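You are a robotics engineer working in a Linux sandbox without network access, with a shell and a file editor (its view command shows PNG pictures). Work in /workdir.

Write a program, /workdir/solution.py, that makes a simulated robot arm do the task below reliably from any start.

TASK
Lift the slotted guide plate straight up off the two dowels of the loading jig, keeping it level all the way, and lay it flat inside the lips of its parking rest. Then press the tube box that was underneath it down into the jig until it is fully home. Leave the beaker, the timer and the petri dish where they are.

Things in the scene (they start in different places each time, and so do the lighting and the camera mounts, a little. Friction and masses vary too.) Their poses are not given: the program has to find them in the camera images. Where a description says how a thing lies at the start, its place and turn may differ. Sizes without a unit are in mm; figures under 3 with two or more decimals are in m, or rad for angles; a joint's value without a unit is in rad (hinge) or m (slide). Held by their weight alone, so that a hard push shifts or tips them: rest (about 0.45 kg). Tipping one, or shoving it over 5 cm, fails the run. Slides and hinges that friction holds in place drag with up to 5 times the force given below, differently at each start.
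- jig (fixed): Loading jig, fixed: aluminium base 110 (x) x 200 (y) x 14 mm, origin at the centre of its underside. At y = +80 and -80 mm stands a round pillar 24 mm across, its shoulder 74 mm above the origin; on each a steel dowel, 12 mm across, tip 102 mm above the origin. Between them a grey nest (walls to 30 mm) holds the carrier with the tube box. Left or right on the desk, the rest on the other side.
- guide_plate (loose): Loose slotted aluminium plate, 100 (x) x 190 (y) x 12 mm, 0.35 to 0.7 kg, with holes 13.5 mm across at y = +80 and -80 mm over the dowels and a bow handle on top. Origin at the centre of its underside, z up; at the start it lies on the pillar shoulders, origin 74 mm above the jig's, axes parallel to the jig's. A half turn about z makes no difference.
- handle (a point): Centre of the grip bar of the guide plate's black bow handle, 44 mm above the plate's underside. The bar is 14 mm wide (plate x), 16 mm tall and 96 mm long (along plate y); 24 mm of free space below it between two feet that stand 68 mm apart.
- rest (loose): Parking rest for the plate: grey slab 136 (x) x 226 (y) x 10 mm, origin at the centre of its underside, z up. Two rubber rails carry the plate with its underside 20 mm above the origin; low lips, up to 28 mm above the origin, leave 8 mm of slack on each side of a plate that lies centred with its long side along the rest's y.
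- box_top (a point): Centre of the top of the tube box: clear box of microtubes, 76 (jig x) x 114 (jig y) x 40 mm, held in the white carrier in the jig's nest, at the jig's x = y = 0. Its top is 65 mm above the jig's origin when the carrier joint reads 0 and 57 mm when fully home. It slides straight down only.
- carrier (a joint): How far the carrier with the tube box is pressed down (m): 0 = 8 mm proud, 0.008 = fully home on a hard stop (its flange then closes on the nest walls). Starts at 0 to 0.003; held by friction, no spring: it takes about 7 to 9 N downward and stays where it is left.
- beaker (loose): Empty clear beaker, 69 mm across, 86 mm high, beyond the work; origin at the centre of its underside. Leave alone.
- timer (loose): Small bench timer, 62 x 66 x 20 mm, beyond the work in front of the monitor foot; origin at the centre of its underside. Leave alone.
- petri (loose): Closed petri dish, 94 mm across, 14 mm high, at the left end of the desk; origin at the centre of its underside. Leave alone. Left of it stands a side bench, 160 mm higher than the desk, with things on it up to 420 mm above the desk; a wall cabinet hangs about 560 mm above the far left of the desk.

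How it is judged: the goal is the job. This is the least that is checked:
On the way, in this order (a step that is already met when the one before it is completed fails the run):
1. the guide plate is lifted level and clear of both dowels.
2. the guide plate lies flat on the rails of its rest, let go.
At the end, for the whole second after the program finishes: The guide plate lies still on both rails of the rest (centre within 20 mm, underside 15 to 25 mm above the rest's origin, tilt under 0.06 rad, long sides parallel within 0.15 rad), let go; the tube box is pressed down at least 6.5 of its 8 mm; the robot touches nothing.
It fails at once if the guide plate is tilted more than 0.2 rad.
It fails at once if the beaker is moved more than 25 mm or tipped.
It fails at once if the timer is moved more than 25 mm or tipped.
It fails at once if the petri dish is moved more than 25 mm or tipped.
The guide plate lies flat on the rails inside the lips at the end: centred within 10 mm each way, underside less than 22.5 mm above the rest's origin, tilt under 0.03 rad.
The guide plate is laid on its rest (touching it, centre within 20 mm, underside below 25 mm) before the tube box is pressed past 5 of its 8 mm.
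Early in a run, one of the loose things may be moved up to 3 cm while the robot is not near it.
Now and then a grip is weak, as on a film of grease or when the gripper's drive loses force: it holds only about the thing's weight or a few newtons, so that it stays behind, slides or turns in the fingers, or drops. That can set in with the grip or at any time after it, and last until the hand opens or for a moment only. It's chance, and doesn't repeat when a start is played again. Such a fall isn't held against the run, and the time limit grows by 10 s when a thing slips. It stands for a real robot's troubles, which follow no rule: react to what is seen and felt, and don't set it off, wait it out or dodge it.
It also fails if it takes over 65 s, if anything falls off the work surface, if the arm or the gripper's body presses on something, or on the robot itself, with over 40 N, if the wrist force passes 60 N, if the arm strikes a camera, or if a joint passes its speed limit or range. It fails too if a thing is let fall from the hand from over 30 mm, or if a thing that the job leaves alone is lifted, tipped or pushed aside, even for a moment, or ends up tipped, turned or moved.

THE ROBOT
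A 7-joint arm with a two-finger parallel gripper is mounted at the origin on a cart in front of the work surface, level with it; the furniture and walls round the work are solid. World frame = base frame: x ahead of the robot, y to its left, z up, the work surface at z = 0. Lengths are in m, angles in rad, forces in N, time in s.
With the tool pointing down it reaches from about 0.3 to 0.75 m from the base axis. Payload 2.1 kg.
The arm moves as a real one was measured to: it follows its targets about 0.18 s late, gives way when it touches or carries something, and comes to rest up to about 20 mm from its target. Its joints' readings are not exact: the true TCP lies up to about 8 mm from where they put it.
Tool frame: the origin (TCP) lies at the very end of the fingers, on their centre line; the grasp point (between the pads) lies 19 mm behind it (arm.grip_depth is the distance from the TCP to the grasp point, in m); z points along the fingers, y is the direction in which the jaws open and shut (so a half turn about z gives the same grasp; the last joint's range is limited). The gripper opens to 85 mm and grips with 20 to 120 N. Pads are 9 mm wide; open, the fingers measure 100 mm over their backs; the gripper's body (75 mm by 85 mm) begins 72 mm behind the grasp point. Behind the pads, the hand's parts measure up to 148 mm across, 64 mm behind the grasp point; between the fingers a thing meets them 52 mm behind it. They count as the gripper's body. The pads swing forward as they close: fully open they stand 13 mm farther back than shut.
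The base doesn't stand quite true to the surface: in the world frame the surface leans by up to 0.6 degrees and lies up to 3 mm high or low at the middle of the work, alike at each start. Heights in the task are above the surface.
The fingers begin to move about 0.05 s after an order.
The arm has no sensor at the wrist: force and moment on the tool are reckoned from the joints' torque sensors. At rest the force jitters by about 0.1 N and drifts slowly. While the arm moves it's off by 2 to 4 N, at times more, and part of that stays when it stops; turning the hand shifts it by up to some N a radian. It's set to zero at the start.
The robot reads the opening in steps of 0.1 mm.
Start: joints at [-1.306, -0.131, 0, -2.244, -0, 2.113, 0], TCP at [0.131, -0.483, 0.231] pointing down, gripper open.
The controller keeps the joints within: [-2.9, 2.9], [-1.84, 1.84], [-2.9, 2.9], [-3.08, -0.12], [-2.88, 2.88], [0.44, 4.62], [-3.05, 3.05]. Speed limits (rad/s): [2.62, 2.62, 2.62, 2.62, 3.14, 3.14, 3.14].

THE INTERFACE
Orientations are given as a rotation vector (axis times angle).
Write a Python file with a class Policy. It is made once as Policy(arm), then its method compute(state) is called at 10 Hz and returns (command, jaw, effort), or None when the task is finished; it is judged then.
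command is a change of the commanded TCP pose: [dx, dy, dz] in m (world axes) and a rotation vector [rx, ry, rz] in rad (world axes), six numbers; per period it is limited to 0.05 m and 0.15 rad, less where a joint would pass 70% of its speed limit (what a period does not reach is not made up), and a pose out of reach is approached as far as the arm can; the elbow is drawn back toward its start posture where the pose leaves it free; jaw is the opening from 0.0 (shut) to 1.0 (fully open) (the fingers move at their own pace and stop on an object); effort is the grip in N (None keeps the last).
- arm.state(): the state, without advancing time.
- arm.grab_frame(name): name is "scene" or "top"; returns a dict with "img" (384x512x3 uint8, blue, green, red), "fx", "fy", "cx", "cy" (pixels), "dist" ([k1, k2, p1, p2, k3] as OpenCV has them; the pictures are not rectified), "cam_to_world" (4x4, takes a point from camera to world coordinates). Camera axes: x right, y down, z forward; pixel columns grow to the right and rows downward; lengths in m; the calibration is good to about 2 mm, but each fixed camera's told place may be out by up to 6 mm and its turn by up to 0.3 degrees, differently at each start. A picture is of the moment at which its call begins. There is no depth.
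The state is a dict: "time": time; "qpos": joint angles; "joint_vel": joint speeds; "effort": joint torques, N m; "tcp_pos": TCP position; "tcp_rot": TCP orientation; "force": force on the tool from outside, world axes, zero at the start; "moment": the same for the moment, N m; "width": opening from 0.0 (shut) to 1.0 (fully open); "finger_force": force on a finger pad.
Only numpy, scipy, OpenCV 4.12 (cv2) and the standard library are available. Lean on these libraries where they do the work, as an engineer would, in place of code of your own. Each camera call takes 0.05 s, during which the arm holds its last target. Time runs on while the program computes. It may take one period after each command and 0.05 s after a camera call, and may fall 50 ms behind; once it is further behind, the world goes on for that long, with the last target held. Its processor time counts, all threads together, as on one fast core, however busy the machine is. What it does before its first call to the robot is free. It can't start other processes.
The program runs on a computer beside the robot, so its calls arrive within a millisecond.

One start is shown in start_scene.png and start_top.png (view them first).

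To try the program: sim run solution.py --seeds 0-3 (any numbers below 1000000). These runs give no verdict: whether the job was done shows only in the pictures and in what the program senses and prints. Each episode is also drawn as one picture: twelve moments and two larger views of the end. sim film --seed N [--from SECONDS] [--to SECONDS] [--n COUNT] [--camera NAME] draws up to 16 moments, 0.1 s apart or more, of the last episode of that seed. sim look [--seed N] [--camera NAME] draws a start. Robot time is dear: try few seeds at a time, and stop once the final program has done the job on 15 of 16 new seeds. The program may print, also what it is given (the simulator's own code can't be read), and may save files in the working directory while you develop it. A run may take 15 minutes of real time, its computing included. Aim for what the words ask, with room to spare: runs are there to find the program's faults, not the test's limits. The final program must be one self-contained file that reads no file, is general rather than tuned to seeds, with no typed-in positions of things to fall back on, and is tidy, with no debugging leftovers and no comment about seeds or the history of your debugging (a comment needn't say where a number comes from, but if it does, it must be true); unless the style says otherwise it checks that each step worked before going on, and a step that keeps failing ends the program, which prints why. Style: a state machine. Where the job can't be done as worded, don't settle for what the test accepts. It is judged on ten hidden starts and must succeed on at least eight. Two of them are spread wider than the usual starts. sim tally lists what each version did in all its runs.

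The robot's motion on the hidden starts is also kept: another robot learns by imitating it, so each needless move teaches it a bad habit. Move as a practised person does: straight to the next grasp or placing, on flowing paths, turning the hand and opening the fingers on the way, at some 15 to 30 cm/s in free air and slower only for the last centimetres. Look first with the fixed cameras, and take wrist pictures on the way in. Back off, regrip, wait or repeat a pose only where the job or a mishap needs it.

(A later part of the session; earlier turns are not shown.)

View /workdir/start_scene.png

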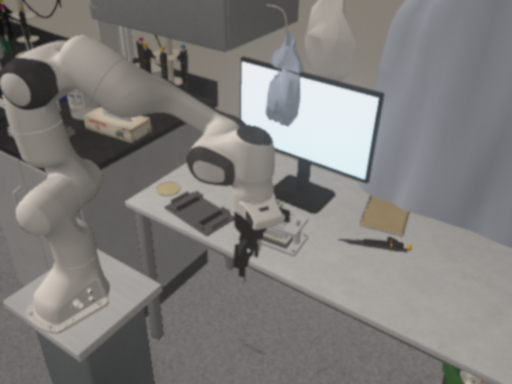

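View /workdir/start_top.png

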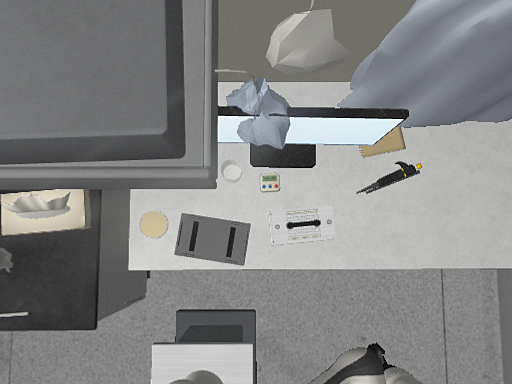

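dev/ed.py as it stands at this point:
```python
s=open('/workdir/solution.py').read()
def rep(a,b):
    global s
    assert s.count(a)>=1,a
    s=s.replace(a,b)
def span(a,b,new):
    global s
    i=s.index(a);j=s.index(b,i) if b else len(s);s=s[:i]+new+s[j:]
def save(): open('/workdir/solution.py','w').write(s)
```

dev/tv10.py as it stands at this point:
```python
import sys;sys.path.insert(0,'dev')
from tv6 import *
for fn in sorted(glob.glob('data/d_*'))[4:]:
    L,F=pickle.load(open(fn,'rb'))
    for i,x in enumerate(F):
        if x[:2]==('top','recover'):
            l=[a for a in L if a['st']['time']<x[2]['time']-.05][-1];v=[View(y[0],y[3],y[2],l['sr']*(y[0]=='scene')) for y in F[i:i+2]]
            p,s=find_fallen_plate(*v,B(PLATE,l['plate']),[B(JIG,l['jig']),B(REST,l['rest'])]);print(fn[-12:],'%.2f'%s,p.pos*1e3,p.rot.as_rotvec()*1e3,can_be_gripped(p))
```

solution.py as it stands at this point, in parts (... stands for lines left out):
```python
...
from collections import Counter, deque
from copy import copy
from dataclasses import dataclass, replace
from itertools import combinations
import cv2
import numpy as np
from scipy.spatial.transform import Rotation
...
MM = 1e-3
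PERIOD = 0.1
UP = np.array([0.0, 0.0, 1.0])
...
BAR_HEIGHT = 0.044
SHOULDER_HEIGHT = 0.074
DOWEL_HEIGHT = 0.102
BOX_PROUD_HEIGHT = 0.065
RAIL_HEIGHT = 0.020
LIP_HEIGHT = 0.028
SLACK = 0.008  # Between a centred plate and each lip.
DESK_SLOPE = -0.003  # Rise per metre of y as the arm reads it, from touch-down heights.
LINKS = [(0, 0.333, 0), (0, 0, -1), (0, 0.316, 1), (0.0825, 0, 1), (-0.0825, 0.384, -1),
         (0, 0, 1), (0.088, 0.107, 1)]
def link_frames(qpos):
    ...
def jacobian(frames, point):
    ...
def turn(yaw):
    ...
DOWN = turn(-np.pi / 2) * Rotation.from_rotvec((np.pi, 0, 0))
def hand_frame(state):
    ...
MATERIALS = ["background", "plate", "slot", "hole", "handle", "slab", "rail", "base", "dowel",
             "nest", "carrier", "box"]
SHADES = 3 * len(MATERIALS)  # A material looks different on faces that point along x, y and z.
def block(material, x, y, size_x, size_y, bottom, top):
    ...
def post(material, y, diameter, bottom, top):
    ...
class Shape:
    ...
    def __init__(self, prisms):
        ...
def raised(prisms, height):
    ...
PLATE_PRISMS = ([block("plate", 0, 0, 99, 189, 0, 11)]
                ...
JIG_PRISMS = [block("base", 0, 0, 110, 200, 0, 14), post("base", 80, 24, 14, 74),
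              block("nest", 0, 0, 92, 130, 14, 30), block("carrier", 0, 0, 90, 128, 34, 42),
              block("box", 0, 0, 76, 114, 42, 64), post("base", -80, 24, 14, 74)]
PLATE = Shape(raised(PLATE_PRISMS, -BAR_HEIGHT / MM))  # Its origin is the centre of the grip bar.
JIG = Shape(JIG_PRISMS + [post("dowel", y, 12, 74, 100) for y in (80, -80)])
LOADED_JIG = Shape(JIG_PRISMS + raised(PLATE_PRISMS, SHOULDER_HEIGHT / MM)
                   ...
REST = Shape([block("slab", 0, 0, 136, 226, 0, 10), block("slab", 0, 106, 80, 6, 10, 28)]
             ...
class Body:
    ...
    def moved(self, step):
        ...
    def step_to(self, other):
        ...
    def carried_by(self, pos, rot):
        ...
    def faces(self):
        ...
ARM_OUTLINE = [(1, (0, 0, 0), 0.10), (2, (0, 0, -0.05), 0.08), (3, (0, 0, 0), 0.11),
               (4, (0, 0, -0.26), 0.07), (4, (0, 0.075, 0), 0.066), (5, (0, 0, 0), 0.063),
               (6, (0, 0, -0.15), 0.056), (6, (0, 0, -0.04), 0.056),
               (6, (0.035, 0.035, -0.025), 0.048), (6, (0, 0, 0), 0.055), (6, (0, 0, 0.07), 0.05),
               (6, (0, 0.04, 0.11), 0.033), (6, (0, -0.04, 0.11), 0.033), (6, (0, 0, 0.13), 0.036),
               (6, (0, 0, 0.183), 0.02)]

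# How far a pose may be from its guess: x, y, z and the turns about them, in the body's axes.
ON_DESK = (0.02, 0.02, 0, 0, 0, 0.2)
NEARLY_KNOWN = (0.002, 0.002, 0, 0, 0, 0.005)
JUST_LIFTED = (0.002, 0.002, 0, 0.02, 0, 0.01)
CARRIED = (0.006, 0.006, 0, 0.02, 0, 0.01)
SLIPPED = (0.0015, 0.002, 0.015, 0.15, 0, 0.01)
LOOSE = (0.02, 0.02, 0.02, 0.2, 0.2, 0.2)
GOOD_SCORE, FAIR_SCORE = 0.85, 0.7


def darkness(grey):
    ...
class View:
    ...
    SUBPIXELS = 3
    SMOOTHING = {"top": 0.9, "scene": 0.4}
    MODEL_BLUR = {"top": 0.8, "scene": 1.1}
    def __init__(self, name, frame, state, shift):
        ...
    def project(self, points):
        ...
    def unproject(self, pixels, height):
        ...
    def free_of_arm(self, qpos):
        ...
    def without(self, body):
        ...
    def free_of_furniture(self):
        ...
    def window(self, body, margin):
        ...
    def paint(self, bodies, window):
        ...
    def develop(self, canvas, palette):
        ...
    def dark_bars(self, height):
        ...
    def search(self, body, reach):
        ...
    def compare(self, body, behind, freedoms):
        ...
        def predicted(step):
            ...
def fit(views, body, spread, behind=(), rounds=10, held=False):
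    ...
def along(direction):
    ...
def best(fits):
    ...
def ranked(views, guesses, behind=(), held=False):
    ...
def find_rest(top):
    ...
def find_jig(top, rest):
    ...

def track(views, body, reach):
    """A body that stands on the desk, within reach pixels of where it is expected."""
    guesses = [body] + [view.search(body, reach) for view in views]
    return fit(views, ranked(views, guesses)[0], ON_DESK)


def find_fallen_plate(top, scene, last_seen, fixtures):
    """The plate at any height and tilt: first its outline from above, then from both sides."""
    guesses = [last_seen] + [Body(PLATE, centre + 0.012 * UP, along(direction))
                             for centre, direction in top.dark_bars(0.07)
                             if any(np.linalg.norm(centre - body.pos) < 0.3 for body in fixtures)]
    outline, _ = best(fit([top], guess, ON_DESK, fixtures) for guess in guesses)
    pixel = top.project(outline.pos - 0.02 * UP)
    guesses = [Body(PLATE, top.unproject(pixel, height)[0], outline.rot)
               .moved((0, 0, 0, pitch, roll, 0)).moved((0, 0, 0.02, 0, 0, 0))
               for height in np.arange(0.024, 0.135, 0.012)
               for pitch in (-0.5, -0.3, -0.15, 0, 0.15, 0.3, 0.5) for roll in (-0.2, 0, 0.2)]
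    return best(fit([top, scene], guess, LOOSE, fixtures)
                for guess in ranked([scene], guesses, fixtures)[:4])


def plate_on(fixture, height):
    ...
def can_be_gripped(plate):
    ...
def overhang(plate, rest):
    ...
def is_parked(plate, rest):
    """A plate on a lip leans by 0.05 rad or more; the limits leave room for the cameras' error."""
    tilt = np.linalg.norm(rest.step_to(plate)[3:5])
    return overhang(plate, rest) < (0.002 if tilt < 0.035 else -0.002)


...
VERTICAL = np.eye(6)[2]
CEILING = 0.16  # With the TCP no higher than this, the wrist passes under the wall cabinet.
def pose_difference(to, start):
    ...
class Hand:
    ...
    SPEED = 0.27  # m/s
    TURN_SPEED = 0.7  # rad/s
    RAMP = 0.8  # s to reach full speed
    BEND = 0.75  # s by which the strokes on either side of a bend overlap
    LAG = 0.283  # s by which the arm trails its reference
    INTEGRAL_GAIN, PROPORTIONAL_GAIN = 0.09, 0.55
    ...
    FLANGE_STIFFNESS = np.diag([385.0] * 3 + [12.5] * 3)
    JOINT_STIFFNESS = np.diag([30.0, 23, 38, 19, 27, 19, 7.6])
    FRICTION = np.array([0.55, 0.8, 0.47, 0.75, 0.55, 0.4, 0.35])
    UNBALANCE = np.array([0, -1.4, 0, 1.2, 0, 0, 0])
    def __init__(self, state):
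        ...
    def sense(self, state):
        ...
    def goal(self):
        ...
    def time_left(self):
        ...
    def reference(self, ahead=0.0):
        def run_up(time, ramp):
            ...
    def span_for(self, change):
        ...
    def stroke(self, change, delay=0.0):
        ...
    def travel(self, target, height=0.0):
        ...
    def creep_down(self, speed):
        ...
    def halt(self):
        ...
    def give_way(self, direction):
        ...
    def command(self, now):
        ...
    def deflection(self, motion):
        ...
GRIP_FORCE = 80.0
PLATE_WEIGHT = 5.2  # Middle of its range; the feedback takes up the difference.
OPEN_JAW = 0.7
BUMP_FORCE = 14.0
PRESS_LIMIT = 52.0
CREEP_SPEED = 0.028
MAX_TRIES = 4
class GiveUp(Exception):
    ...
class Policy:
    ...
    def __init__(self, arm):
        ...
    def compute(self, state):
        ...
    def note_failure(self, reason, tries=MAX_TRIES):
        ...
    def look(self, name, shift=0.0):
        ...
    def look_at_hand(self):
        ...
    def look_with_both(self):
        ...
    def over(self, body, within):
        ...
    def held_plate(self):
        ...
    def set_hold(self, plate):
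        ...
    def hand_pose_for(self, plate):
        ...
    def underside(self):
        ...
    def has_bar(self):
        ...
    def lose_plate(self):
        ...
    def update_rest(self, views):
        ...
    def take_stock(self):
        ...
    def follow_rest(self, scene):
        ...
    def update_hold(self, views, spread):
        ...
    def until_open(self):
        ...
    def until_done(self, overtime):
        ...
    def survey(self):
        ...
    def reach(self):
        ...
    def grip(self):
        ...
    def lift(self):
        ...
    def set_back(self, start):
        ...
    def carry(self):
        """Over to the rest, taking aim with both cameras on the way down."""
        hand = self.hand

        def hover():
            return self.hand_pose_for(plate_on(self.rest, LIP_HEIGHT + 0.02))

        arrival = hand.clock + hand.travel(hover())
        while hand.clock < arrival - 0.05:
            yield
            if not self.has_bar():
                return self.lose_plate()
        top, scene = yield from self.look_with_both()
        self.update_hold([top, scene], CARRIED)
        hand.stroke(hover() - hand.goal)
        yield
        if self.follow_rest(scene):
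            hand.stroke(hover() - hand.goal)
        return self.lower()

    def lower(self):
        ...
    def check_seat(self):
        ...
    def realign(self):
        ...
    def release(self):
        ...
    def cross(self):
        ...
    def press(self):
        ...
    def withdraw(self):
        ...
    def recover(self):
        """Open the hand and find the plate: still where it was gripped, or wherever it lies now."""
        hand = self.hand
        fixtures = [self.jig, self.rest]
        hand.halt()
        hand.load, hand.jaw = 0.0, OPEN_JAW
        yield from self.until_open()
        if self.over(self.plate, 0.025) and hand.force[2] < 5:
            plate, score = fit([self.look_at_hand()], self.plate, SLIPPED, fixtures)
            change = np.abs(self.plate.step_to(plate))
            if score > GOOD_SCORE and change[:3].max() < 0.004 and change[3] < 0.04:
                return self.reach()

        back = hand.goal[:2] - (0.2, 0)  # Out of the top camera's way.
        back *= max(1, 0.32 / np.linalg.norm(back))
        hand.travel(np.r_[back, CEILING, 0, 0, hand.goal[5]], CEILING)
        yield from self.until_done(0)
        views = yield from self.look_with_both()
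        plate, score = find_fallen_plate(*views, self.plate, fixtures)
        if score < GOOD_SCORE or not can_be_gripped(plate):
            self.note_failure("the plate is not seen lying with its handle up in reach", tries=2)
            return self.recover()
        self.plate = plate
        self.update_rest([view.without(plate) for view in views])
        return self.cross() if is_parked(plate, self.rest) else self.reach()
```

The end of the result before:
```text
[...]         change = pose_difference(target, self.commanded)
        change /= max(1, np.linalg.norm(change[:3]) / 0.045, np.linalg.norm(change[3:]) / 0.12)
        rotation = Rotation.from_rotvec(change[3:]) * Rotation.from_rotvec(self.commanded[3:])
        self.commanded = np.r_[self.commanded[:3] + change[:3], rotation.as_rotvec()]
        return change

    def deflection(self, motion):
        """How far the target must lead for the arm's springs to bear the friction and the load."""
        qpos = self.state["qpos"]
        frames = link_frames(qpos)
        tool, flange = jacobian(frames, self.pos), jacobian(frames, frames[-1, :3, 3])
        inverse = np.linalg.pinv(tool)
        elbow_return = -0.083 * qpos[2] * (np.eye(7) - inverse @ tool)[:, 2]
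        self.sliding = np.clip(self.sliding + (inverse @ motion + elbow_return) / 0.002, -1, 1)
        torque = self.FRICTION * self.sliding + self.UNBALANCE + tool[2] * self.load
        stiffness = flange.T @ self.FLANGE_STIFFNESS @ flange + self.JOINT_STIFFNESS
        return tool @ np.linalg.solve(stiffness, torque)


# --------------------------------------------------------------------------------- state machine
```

```bash
cd /workdir/dev; python3 - <<'E'
from ed import *
rep("NEARLY_KNOWN = (0.002, 0.002, 0, 0, 0, 0.005)\n","")
rep("        arrival = hand.clock +","        # From here on, heights count from the desk under the rest.\n        self.hold = self.hold.moved(-DESK_SLOPE * (self.rest.pos - self.plate.pos)[1] * VERTICAL)\n        arrival = hand.clock +")
span("def find_fallen_plate","    outline, _ =",'''def is_rail(centre, direction, rest):
    x, y, _ = rest.rot.inv().apply(centre - rest.pos)
    return np.hypot(x, abs(y) - 0.06) < 0.025 and abs(direction @ rest.rot.apply((1, 0, 0))[:2]) > 0.95


def find_fallen_plate(top, scene, last_seen, jig, rest):
    """The plate at any height and tilt: first its outline from above, then with both cameras."""
    fixtures = [jig, rest]
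    guesses = [last_seen] + [Body(PLATE, centre + 0.012 * UP, along(direction))
                             for centre, direction in top.dark_bars(0.07)
                             if any(np.linalg.norm(centre - body.pos) < 0.3 for body in fixtures)
                             and not is_rail(centre, direction, rest)]
''')
rep("find_fallen_plate(*views, self.plate, fixtures)","find_fallen_plate(*views, self.plate, self.jig, self.rest)")
rep('''"""A plate on a lip leans by 0.05 rad or more; the limits''','''"""A plate on a lip leans by about 0.05 rad or more; the limits''')
rep("leave room for the cameras' error","allow for the cameras' error")
save()
E
cd ..; sed -i "s/\[B(JIG,l\['jig'\]),B(REST,l\['rest'\])\]/B(JIG,l['jig']),B(REST,l['rest'])/" dev/tv10.py; OMP_NUM_THREADS=1 python3 dev/tv10.py && sim run solution.py --seeds 1000-1007 | sed 's/(forces smoothed.*limit)//'
```

```text
60084326.pkl 0.96 [535.1 -306.0  66.0] [-237.5  34.1  75.9] True
71259393.pkl 0.96 [510.7 -227.3  61.6] [138.8  83.1 -159.5] True
50471506.pkl 0.91 [521.8 -45.5  68.0] [-45.6 -20.0 178.8] True
78564787.pkl 0.98 [498.1 -447.3  64.2] [  7.9 -23.1 -210.5] True
66198214.pkl 0.67 [459.5 -149.3  96.2] [-574.0 176.2 -105.2] False
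66198214.pkl 0.65 [458.6 -175.3 155.0] [471.5 187.3  10.0] True
22629843.pkl 0.58 [663.8 -577.4  78.0] [-224.4 355.0 346.0] False
22629843.pkl 0.58 [664.0 -577.5  78.1] [-225.3 355.7 348.4] False
seed 1000: ran (17.45 s)
  peaks : {'wrist_N': 23.93, 'joint_speed': 0.27}
  printed:
    The plate is parked, 6.4 mm from a lip.
    The tube box went 7.8 mm down and stood firm against 22 N.
seed 1001: ran (16.65 s)
  peaks : {'wrist_N': 25.36, 'joint_speed': 0.32}
  printed:
    The plate is parked, 7.3 mm from a lip.
    The tube box went 5.0 mm down and stood firm against 23 N.
seed 1002: ran (18.02 s, 0.07 s of it while the program computed)
  peaks : {'wrist_N': 23.72, 'joint_speed': 0.28}
  printed:
    The plate is parked, 5.7 mm from a lip.
    The tube box went 7.6 mm down and stood firm against 22 N.
seed 1003: ran (17.76 s, 0.11 s of it while the program computed)
  peaks : {'wrist_N': 22.25, 'joint_speed': 0.23}
  printed:
    The plate is parked, 5.4 mm from a lip.
    The tube box went 6.2 mm down and stood firm against 21 N.
seed 1004: ran (22.63 s, 0.08 s of it while the program computed)
  peaks : {'wrist_N': 23.08, 'joint_speed': 0.27}
  printed:
    Trying again at 5.9 s: the plate slipped out of the fingers.
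    The plate is parked, 4.1 mm from a lip.
    The tube box went 7.9 mm down and stood firm against 22 N.
seed 1005: ran (18.75 s)
  peaks : {'wrist_N': 22.38, 'joint_speed': 0.25}
  printed:
    The plate is parked, 6.8 mm from a lip.
    The tube box went 7.7 mm down and stood firm against 23 N.
seed 1006: ran (17.55 s)
  peaks : {'wrist_N': 21.83, 'joint_speed': 0.31}
  printed:
    The plate is parked, 6.3 mm from a lip.
    The tube box went 6.4 mm down and stood firm against 20 N.
seed 1007: ran (17.92 s, 0.07 s of it while the program computed)
  peaks : {'wrist_N': 22.67, 'joint_speed': 0.25}
  printed:
    The plate is parked, 6.9 mm from a lip.
    The tube box went 5.5 mm down and stood firm against 23 N.
seed 1000 drawn, picture: /workdir/pics/film_75_1000.png
seed 1001 drawn, picture: /workdir/pics/film_75_1001.png
seed 1002 drawn, picture: /workdir/pics/film_75_1002.png
seed 1003 drawn, picture: /workdir/pics/film_75_1003.png
seed 1004 drawn, picture: /workdir/pics/film_75_1004.png
seed 1005 drawn, picture: /workdir/pics/film_75_1005.png
seed 1006 drawn, picture: /workdir/pics/film_75_1006.png
seed 1007 drawn, picture: /workdir/pics/film_75_1007.png
8 run
```

```bash
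cd /workdir; sim run solution.py --seeds 1008-1015 | sed 's/(forces smoothed.*limit)//'; sim tally; sim film --seed 1004 --from 4.6 --to 8.2 --n 16; python3 - <<'E'
import cv2,glob,numpy as np
T=[]
for s in range(1000,1016):
    im=cv2.imread(sorted(glob.glob('/workdir/pics/film_*_%d.png'%s))[-1]);t=im[845:1025,760:1060].copy();t=cv2.resize(t,None,fx=1.6,fy=1.6,interpolation=cv2.INTER_CUBIC);cv2.putText(t,str(s),(5,280),0,.7,(0,0,255),2);T.append(t)
cv2.imwrite('/workdir/pics/ends.png',np.vstack([np.hstack(T[i:i+4]) for i in range(0,16,4)]))
E
cp $(ls -t pics/part_*_1004.png | head -1) pics/slip.png
```

View /workdir/pics/ends.png

View /workdir/pics/slip.png

```text
seed 1008: ran (17.28 s, 0.13 s of it while the program computed)
  peaks : {'wrist_N': 23.71, 'joint_speed': 0.26}
  printed:
    The plate is parked, 4.9 mm from a lip.
    The tube box went 6.9 mm down and stood firm against 23 N.
seed 1009: ran (18.02 s, 0.07 s of it while the program computed)
  peaks : {'wrist_N': 23.69, 'joint_speed': 0.3}
  printed:
    The plate is parked, 6.9 mm from a lip.
    The tube box went 6.5 mm down and stood firm against 22 N.
seed 1010: ran (17.35 s)
  peaks : {'wrist_N': 23.51, 'joint_speed': 0.2}
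  printed:
    The plate is parked, 5.8 mm from a lip.
    The tube box went 6.7 mm down and stood firm against 22 N.
seed 1011: ran (18.56 s, 0.21 s of it while the program computed)
  peaks : {'wrist_N': 23.87, 'joint_speed': 0.29}
  printed:
    The plate is parked, 6.7 mm from a lip.
    The tube box went 6.9 mm down and stood firm against 24 N.
seed 1012: ran (18.65 s, 0.1 s of it while the program computed)
  peaks : {'wrist_N': 21.7, 'joint_speed': 0.27}
  printed:
    The plate is parked, 5.6 mm from a lip.
    The tube box went 5.2 mm down and stood firm against 20 N.
seed 1013: ran (17.75 s)
  peaks : {'wrist_N': 22.38, 'joint_speed': 0.27}
  printed:
    The plate is parked, 7.3 mm from a lip.
    The tube box went 5.3 mm down and stood firm against 21 N.
seed 1014: ran (18.93 s, 0.08 s of it while the program computed)
  peaks : {'wrist_N': 30.59, 'joint_speed': 0.28}
  printed:
    The plate is parked, 6.9 mm from a lip.
    The tube box went 5.1 mm down and stood firm against 29 N.
seed 1015: ran (17.39 s, 0.24 s of it while the program computed)
  peaks : {'wrist_N': 22.86, 'joint_speed': 0.27}
  printed:
    The plate is parked, 6.6 mm from a lip.
    The tube box went 4.9 mm down and stood firm against 21 N.
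seed 1008 drawn, picture: /workdir/pics/film_83_1008.png
seed 1009 drawn, picture: /workdir/pics/film_83_1009.png
seed 1010 drawn, picture: /workdir/pics/film_83_1010.png
seed 1011 drawn, picture: /workdir/pics/film_83_1011.png
seed 1012 drawn, picture: /workdir/pics/film_83_1012.png
seed 1013 drawn, picture: /workdir/pics/film_83_1013.png
seed 1014 drawn, picture: /workdir/pics/film_83_1014.png
seed 1015 drawn, picture: /workdir/pics/film_83_1015.png
8 run
versions 1-5: 31 runs
version 6, dev/logged.py: 2 runs, on seeds 4-5; peak wrist force 39 N, highest fall 79 mm, largest shift of a thing to be left alone 0 mm
version 7, dev/logged.py: 2 runs, on seeds 9-10; peak wrist force 33 N, highest fall 0 mm, largest shift of a thing to be left alone 0 mm
version 8, dev/logged.py: 8 runs, on seeds 11-18; peak wrist force 0 N, highest fall 0 mm, largest shift of a thing to be left alone 0 mm
version 9, dev/logged.py: 1 runs, on seeds 11; peak wrist force 21 N, highest fall 0 mm, largest shift of a thing to be left alone 0 mm
version 10, dev/logged.py: 8 runs, on seeds 12-19; peak wrist force 24 N, highest fall 0 mm, largest shift of a thing to be left alone 0 mm
version 11, dev/logged.py: 8 runs, on seeds 17,20-26; peak wrist force 30 N, highest fall 0 mm, largest shift of a thing to be left alone 0 mm
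version 12, dev/logged.py: 1 runs, on seeds 22; peak wrist force 24 N, highest fall 14 mm, largest shift of a thing to be left alone 0 mm
version 13, dev/logged.py: 2 runs, on seeds 24-25; peak wrist force 24 N, highest fall 16 mm, largest shift of a thing to be left alone 13 mm
version 14, dev/logged.py: 1 runs, on seeds 21; peak wrist force 22 N, highest fall 66 mm, largest shift of a thing to be left alone 0 mm
version 15, dev/hard.py: 1 runs, on seeds 26; peak wrist force 54 N, highest fall 0 mm, largest shift of a thing to be left alone 0 mm
version 16, dev/logged.py: 2 runs, on seeds 24-25; peak wrist force 7 N, highest fall 18 mm, largest shift of a thing to be left alone 14 mm
version 17, solution.py as it stands: 16 runs, on seeds 1000-1015; peak wrist force 31 N, highest fall 9 mm, largest shift of a thing to be left alone 0 mm
picture: /workdir/pics/part_3_1004.png
```

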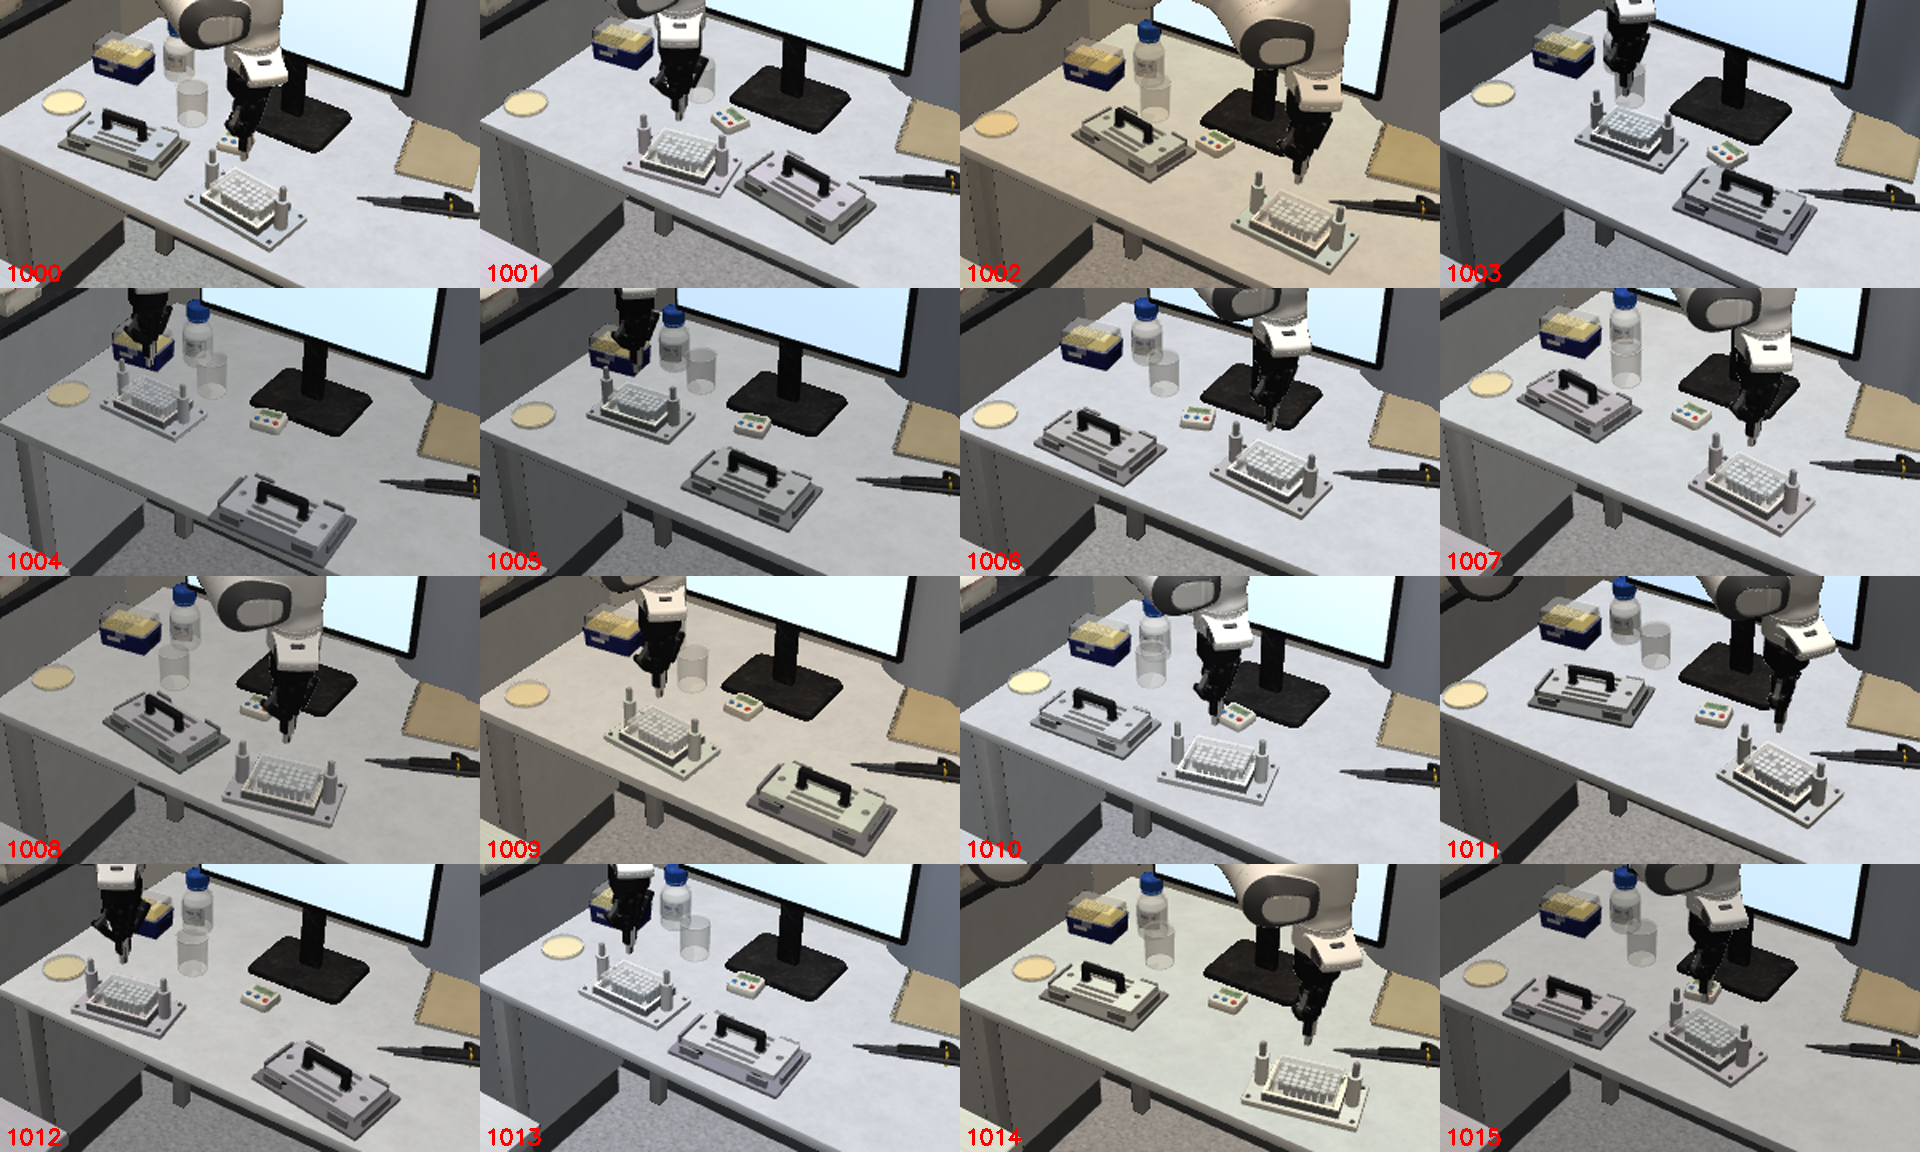

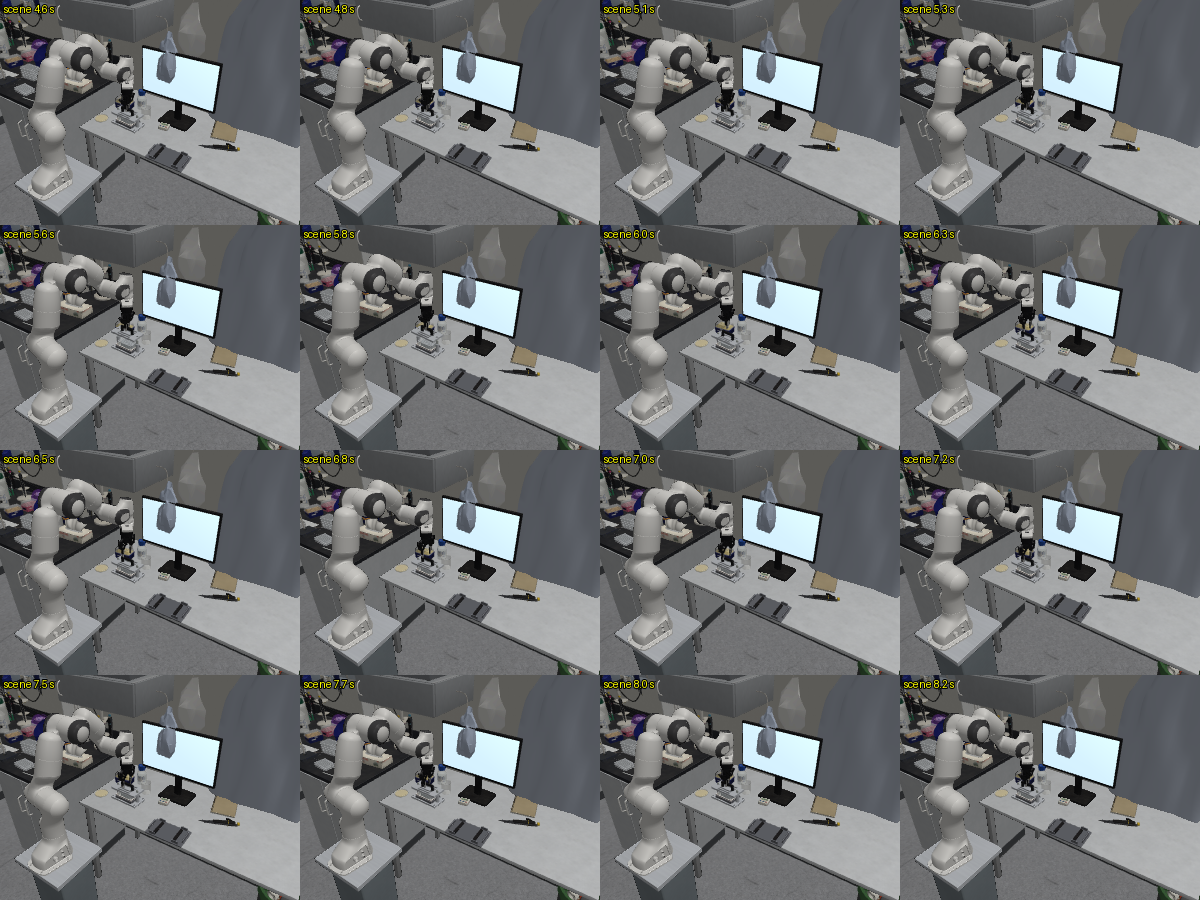

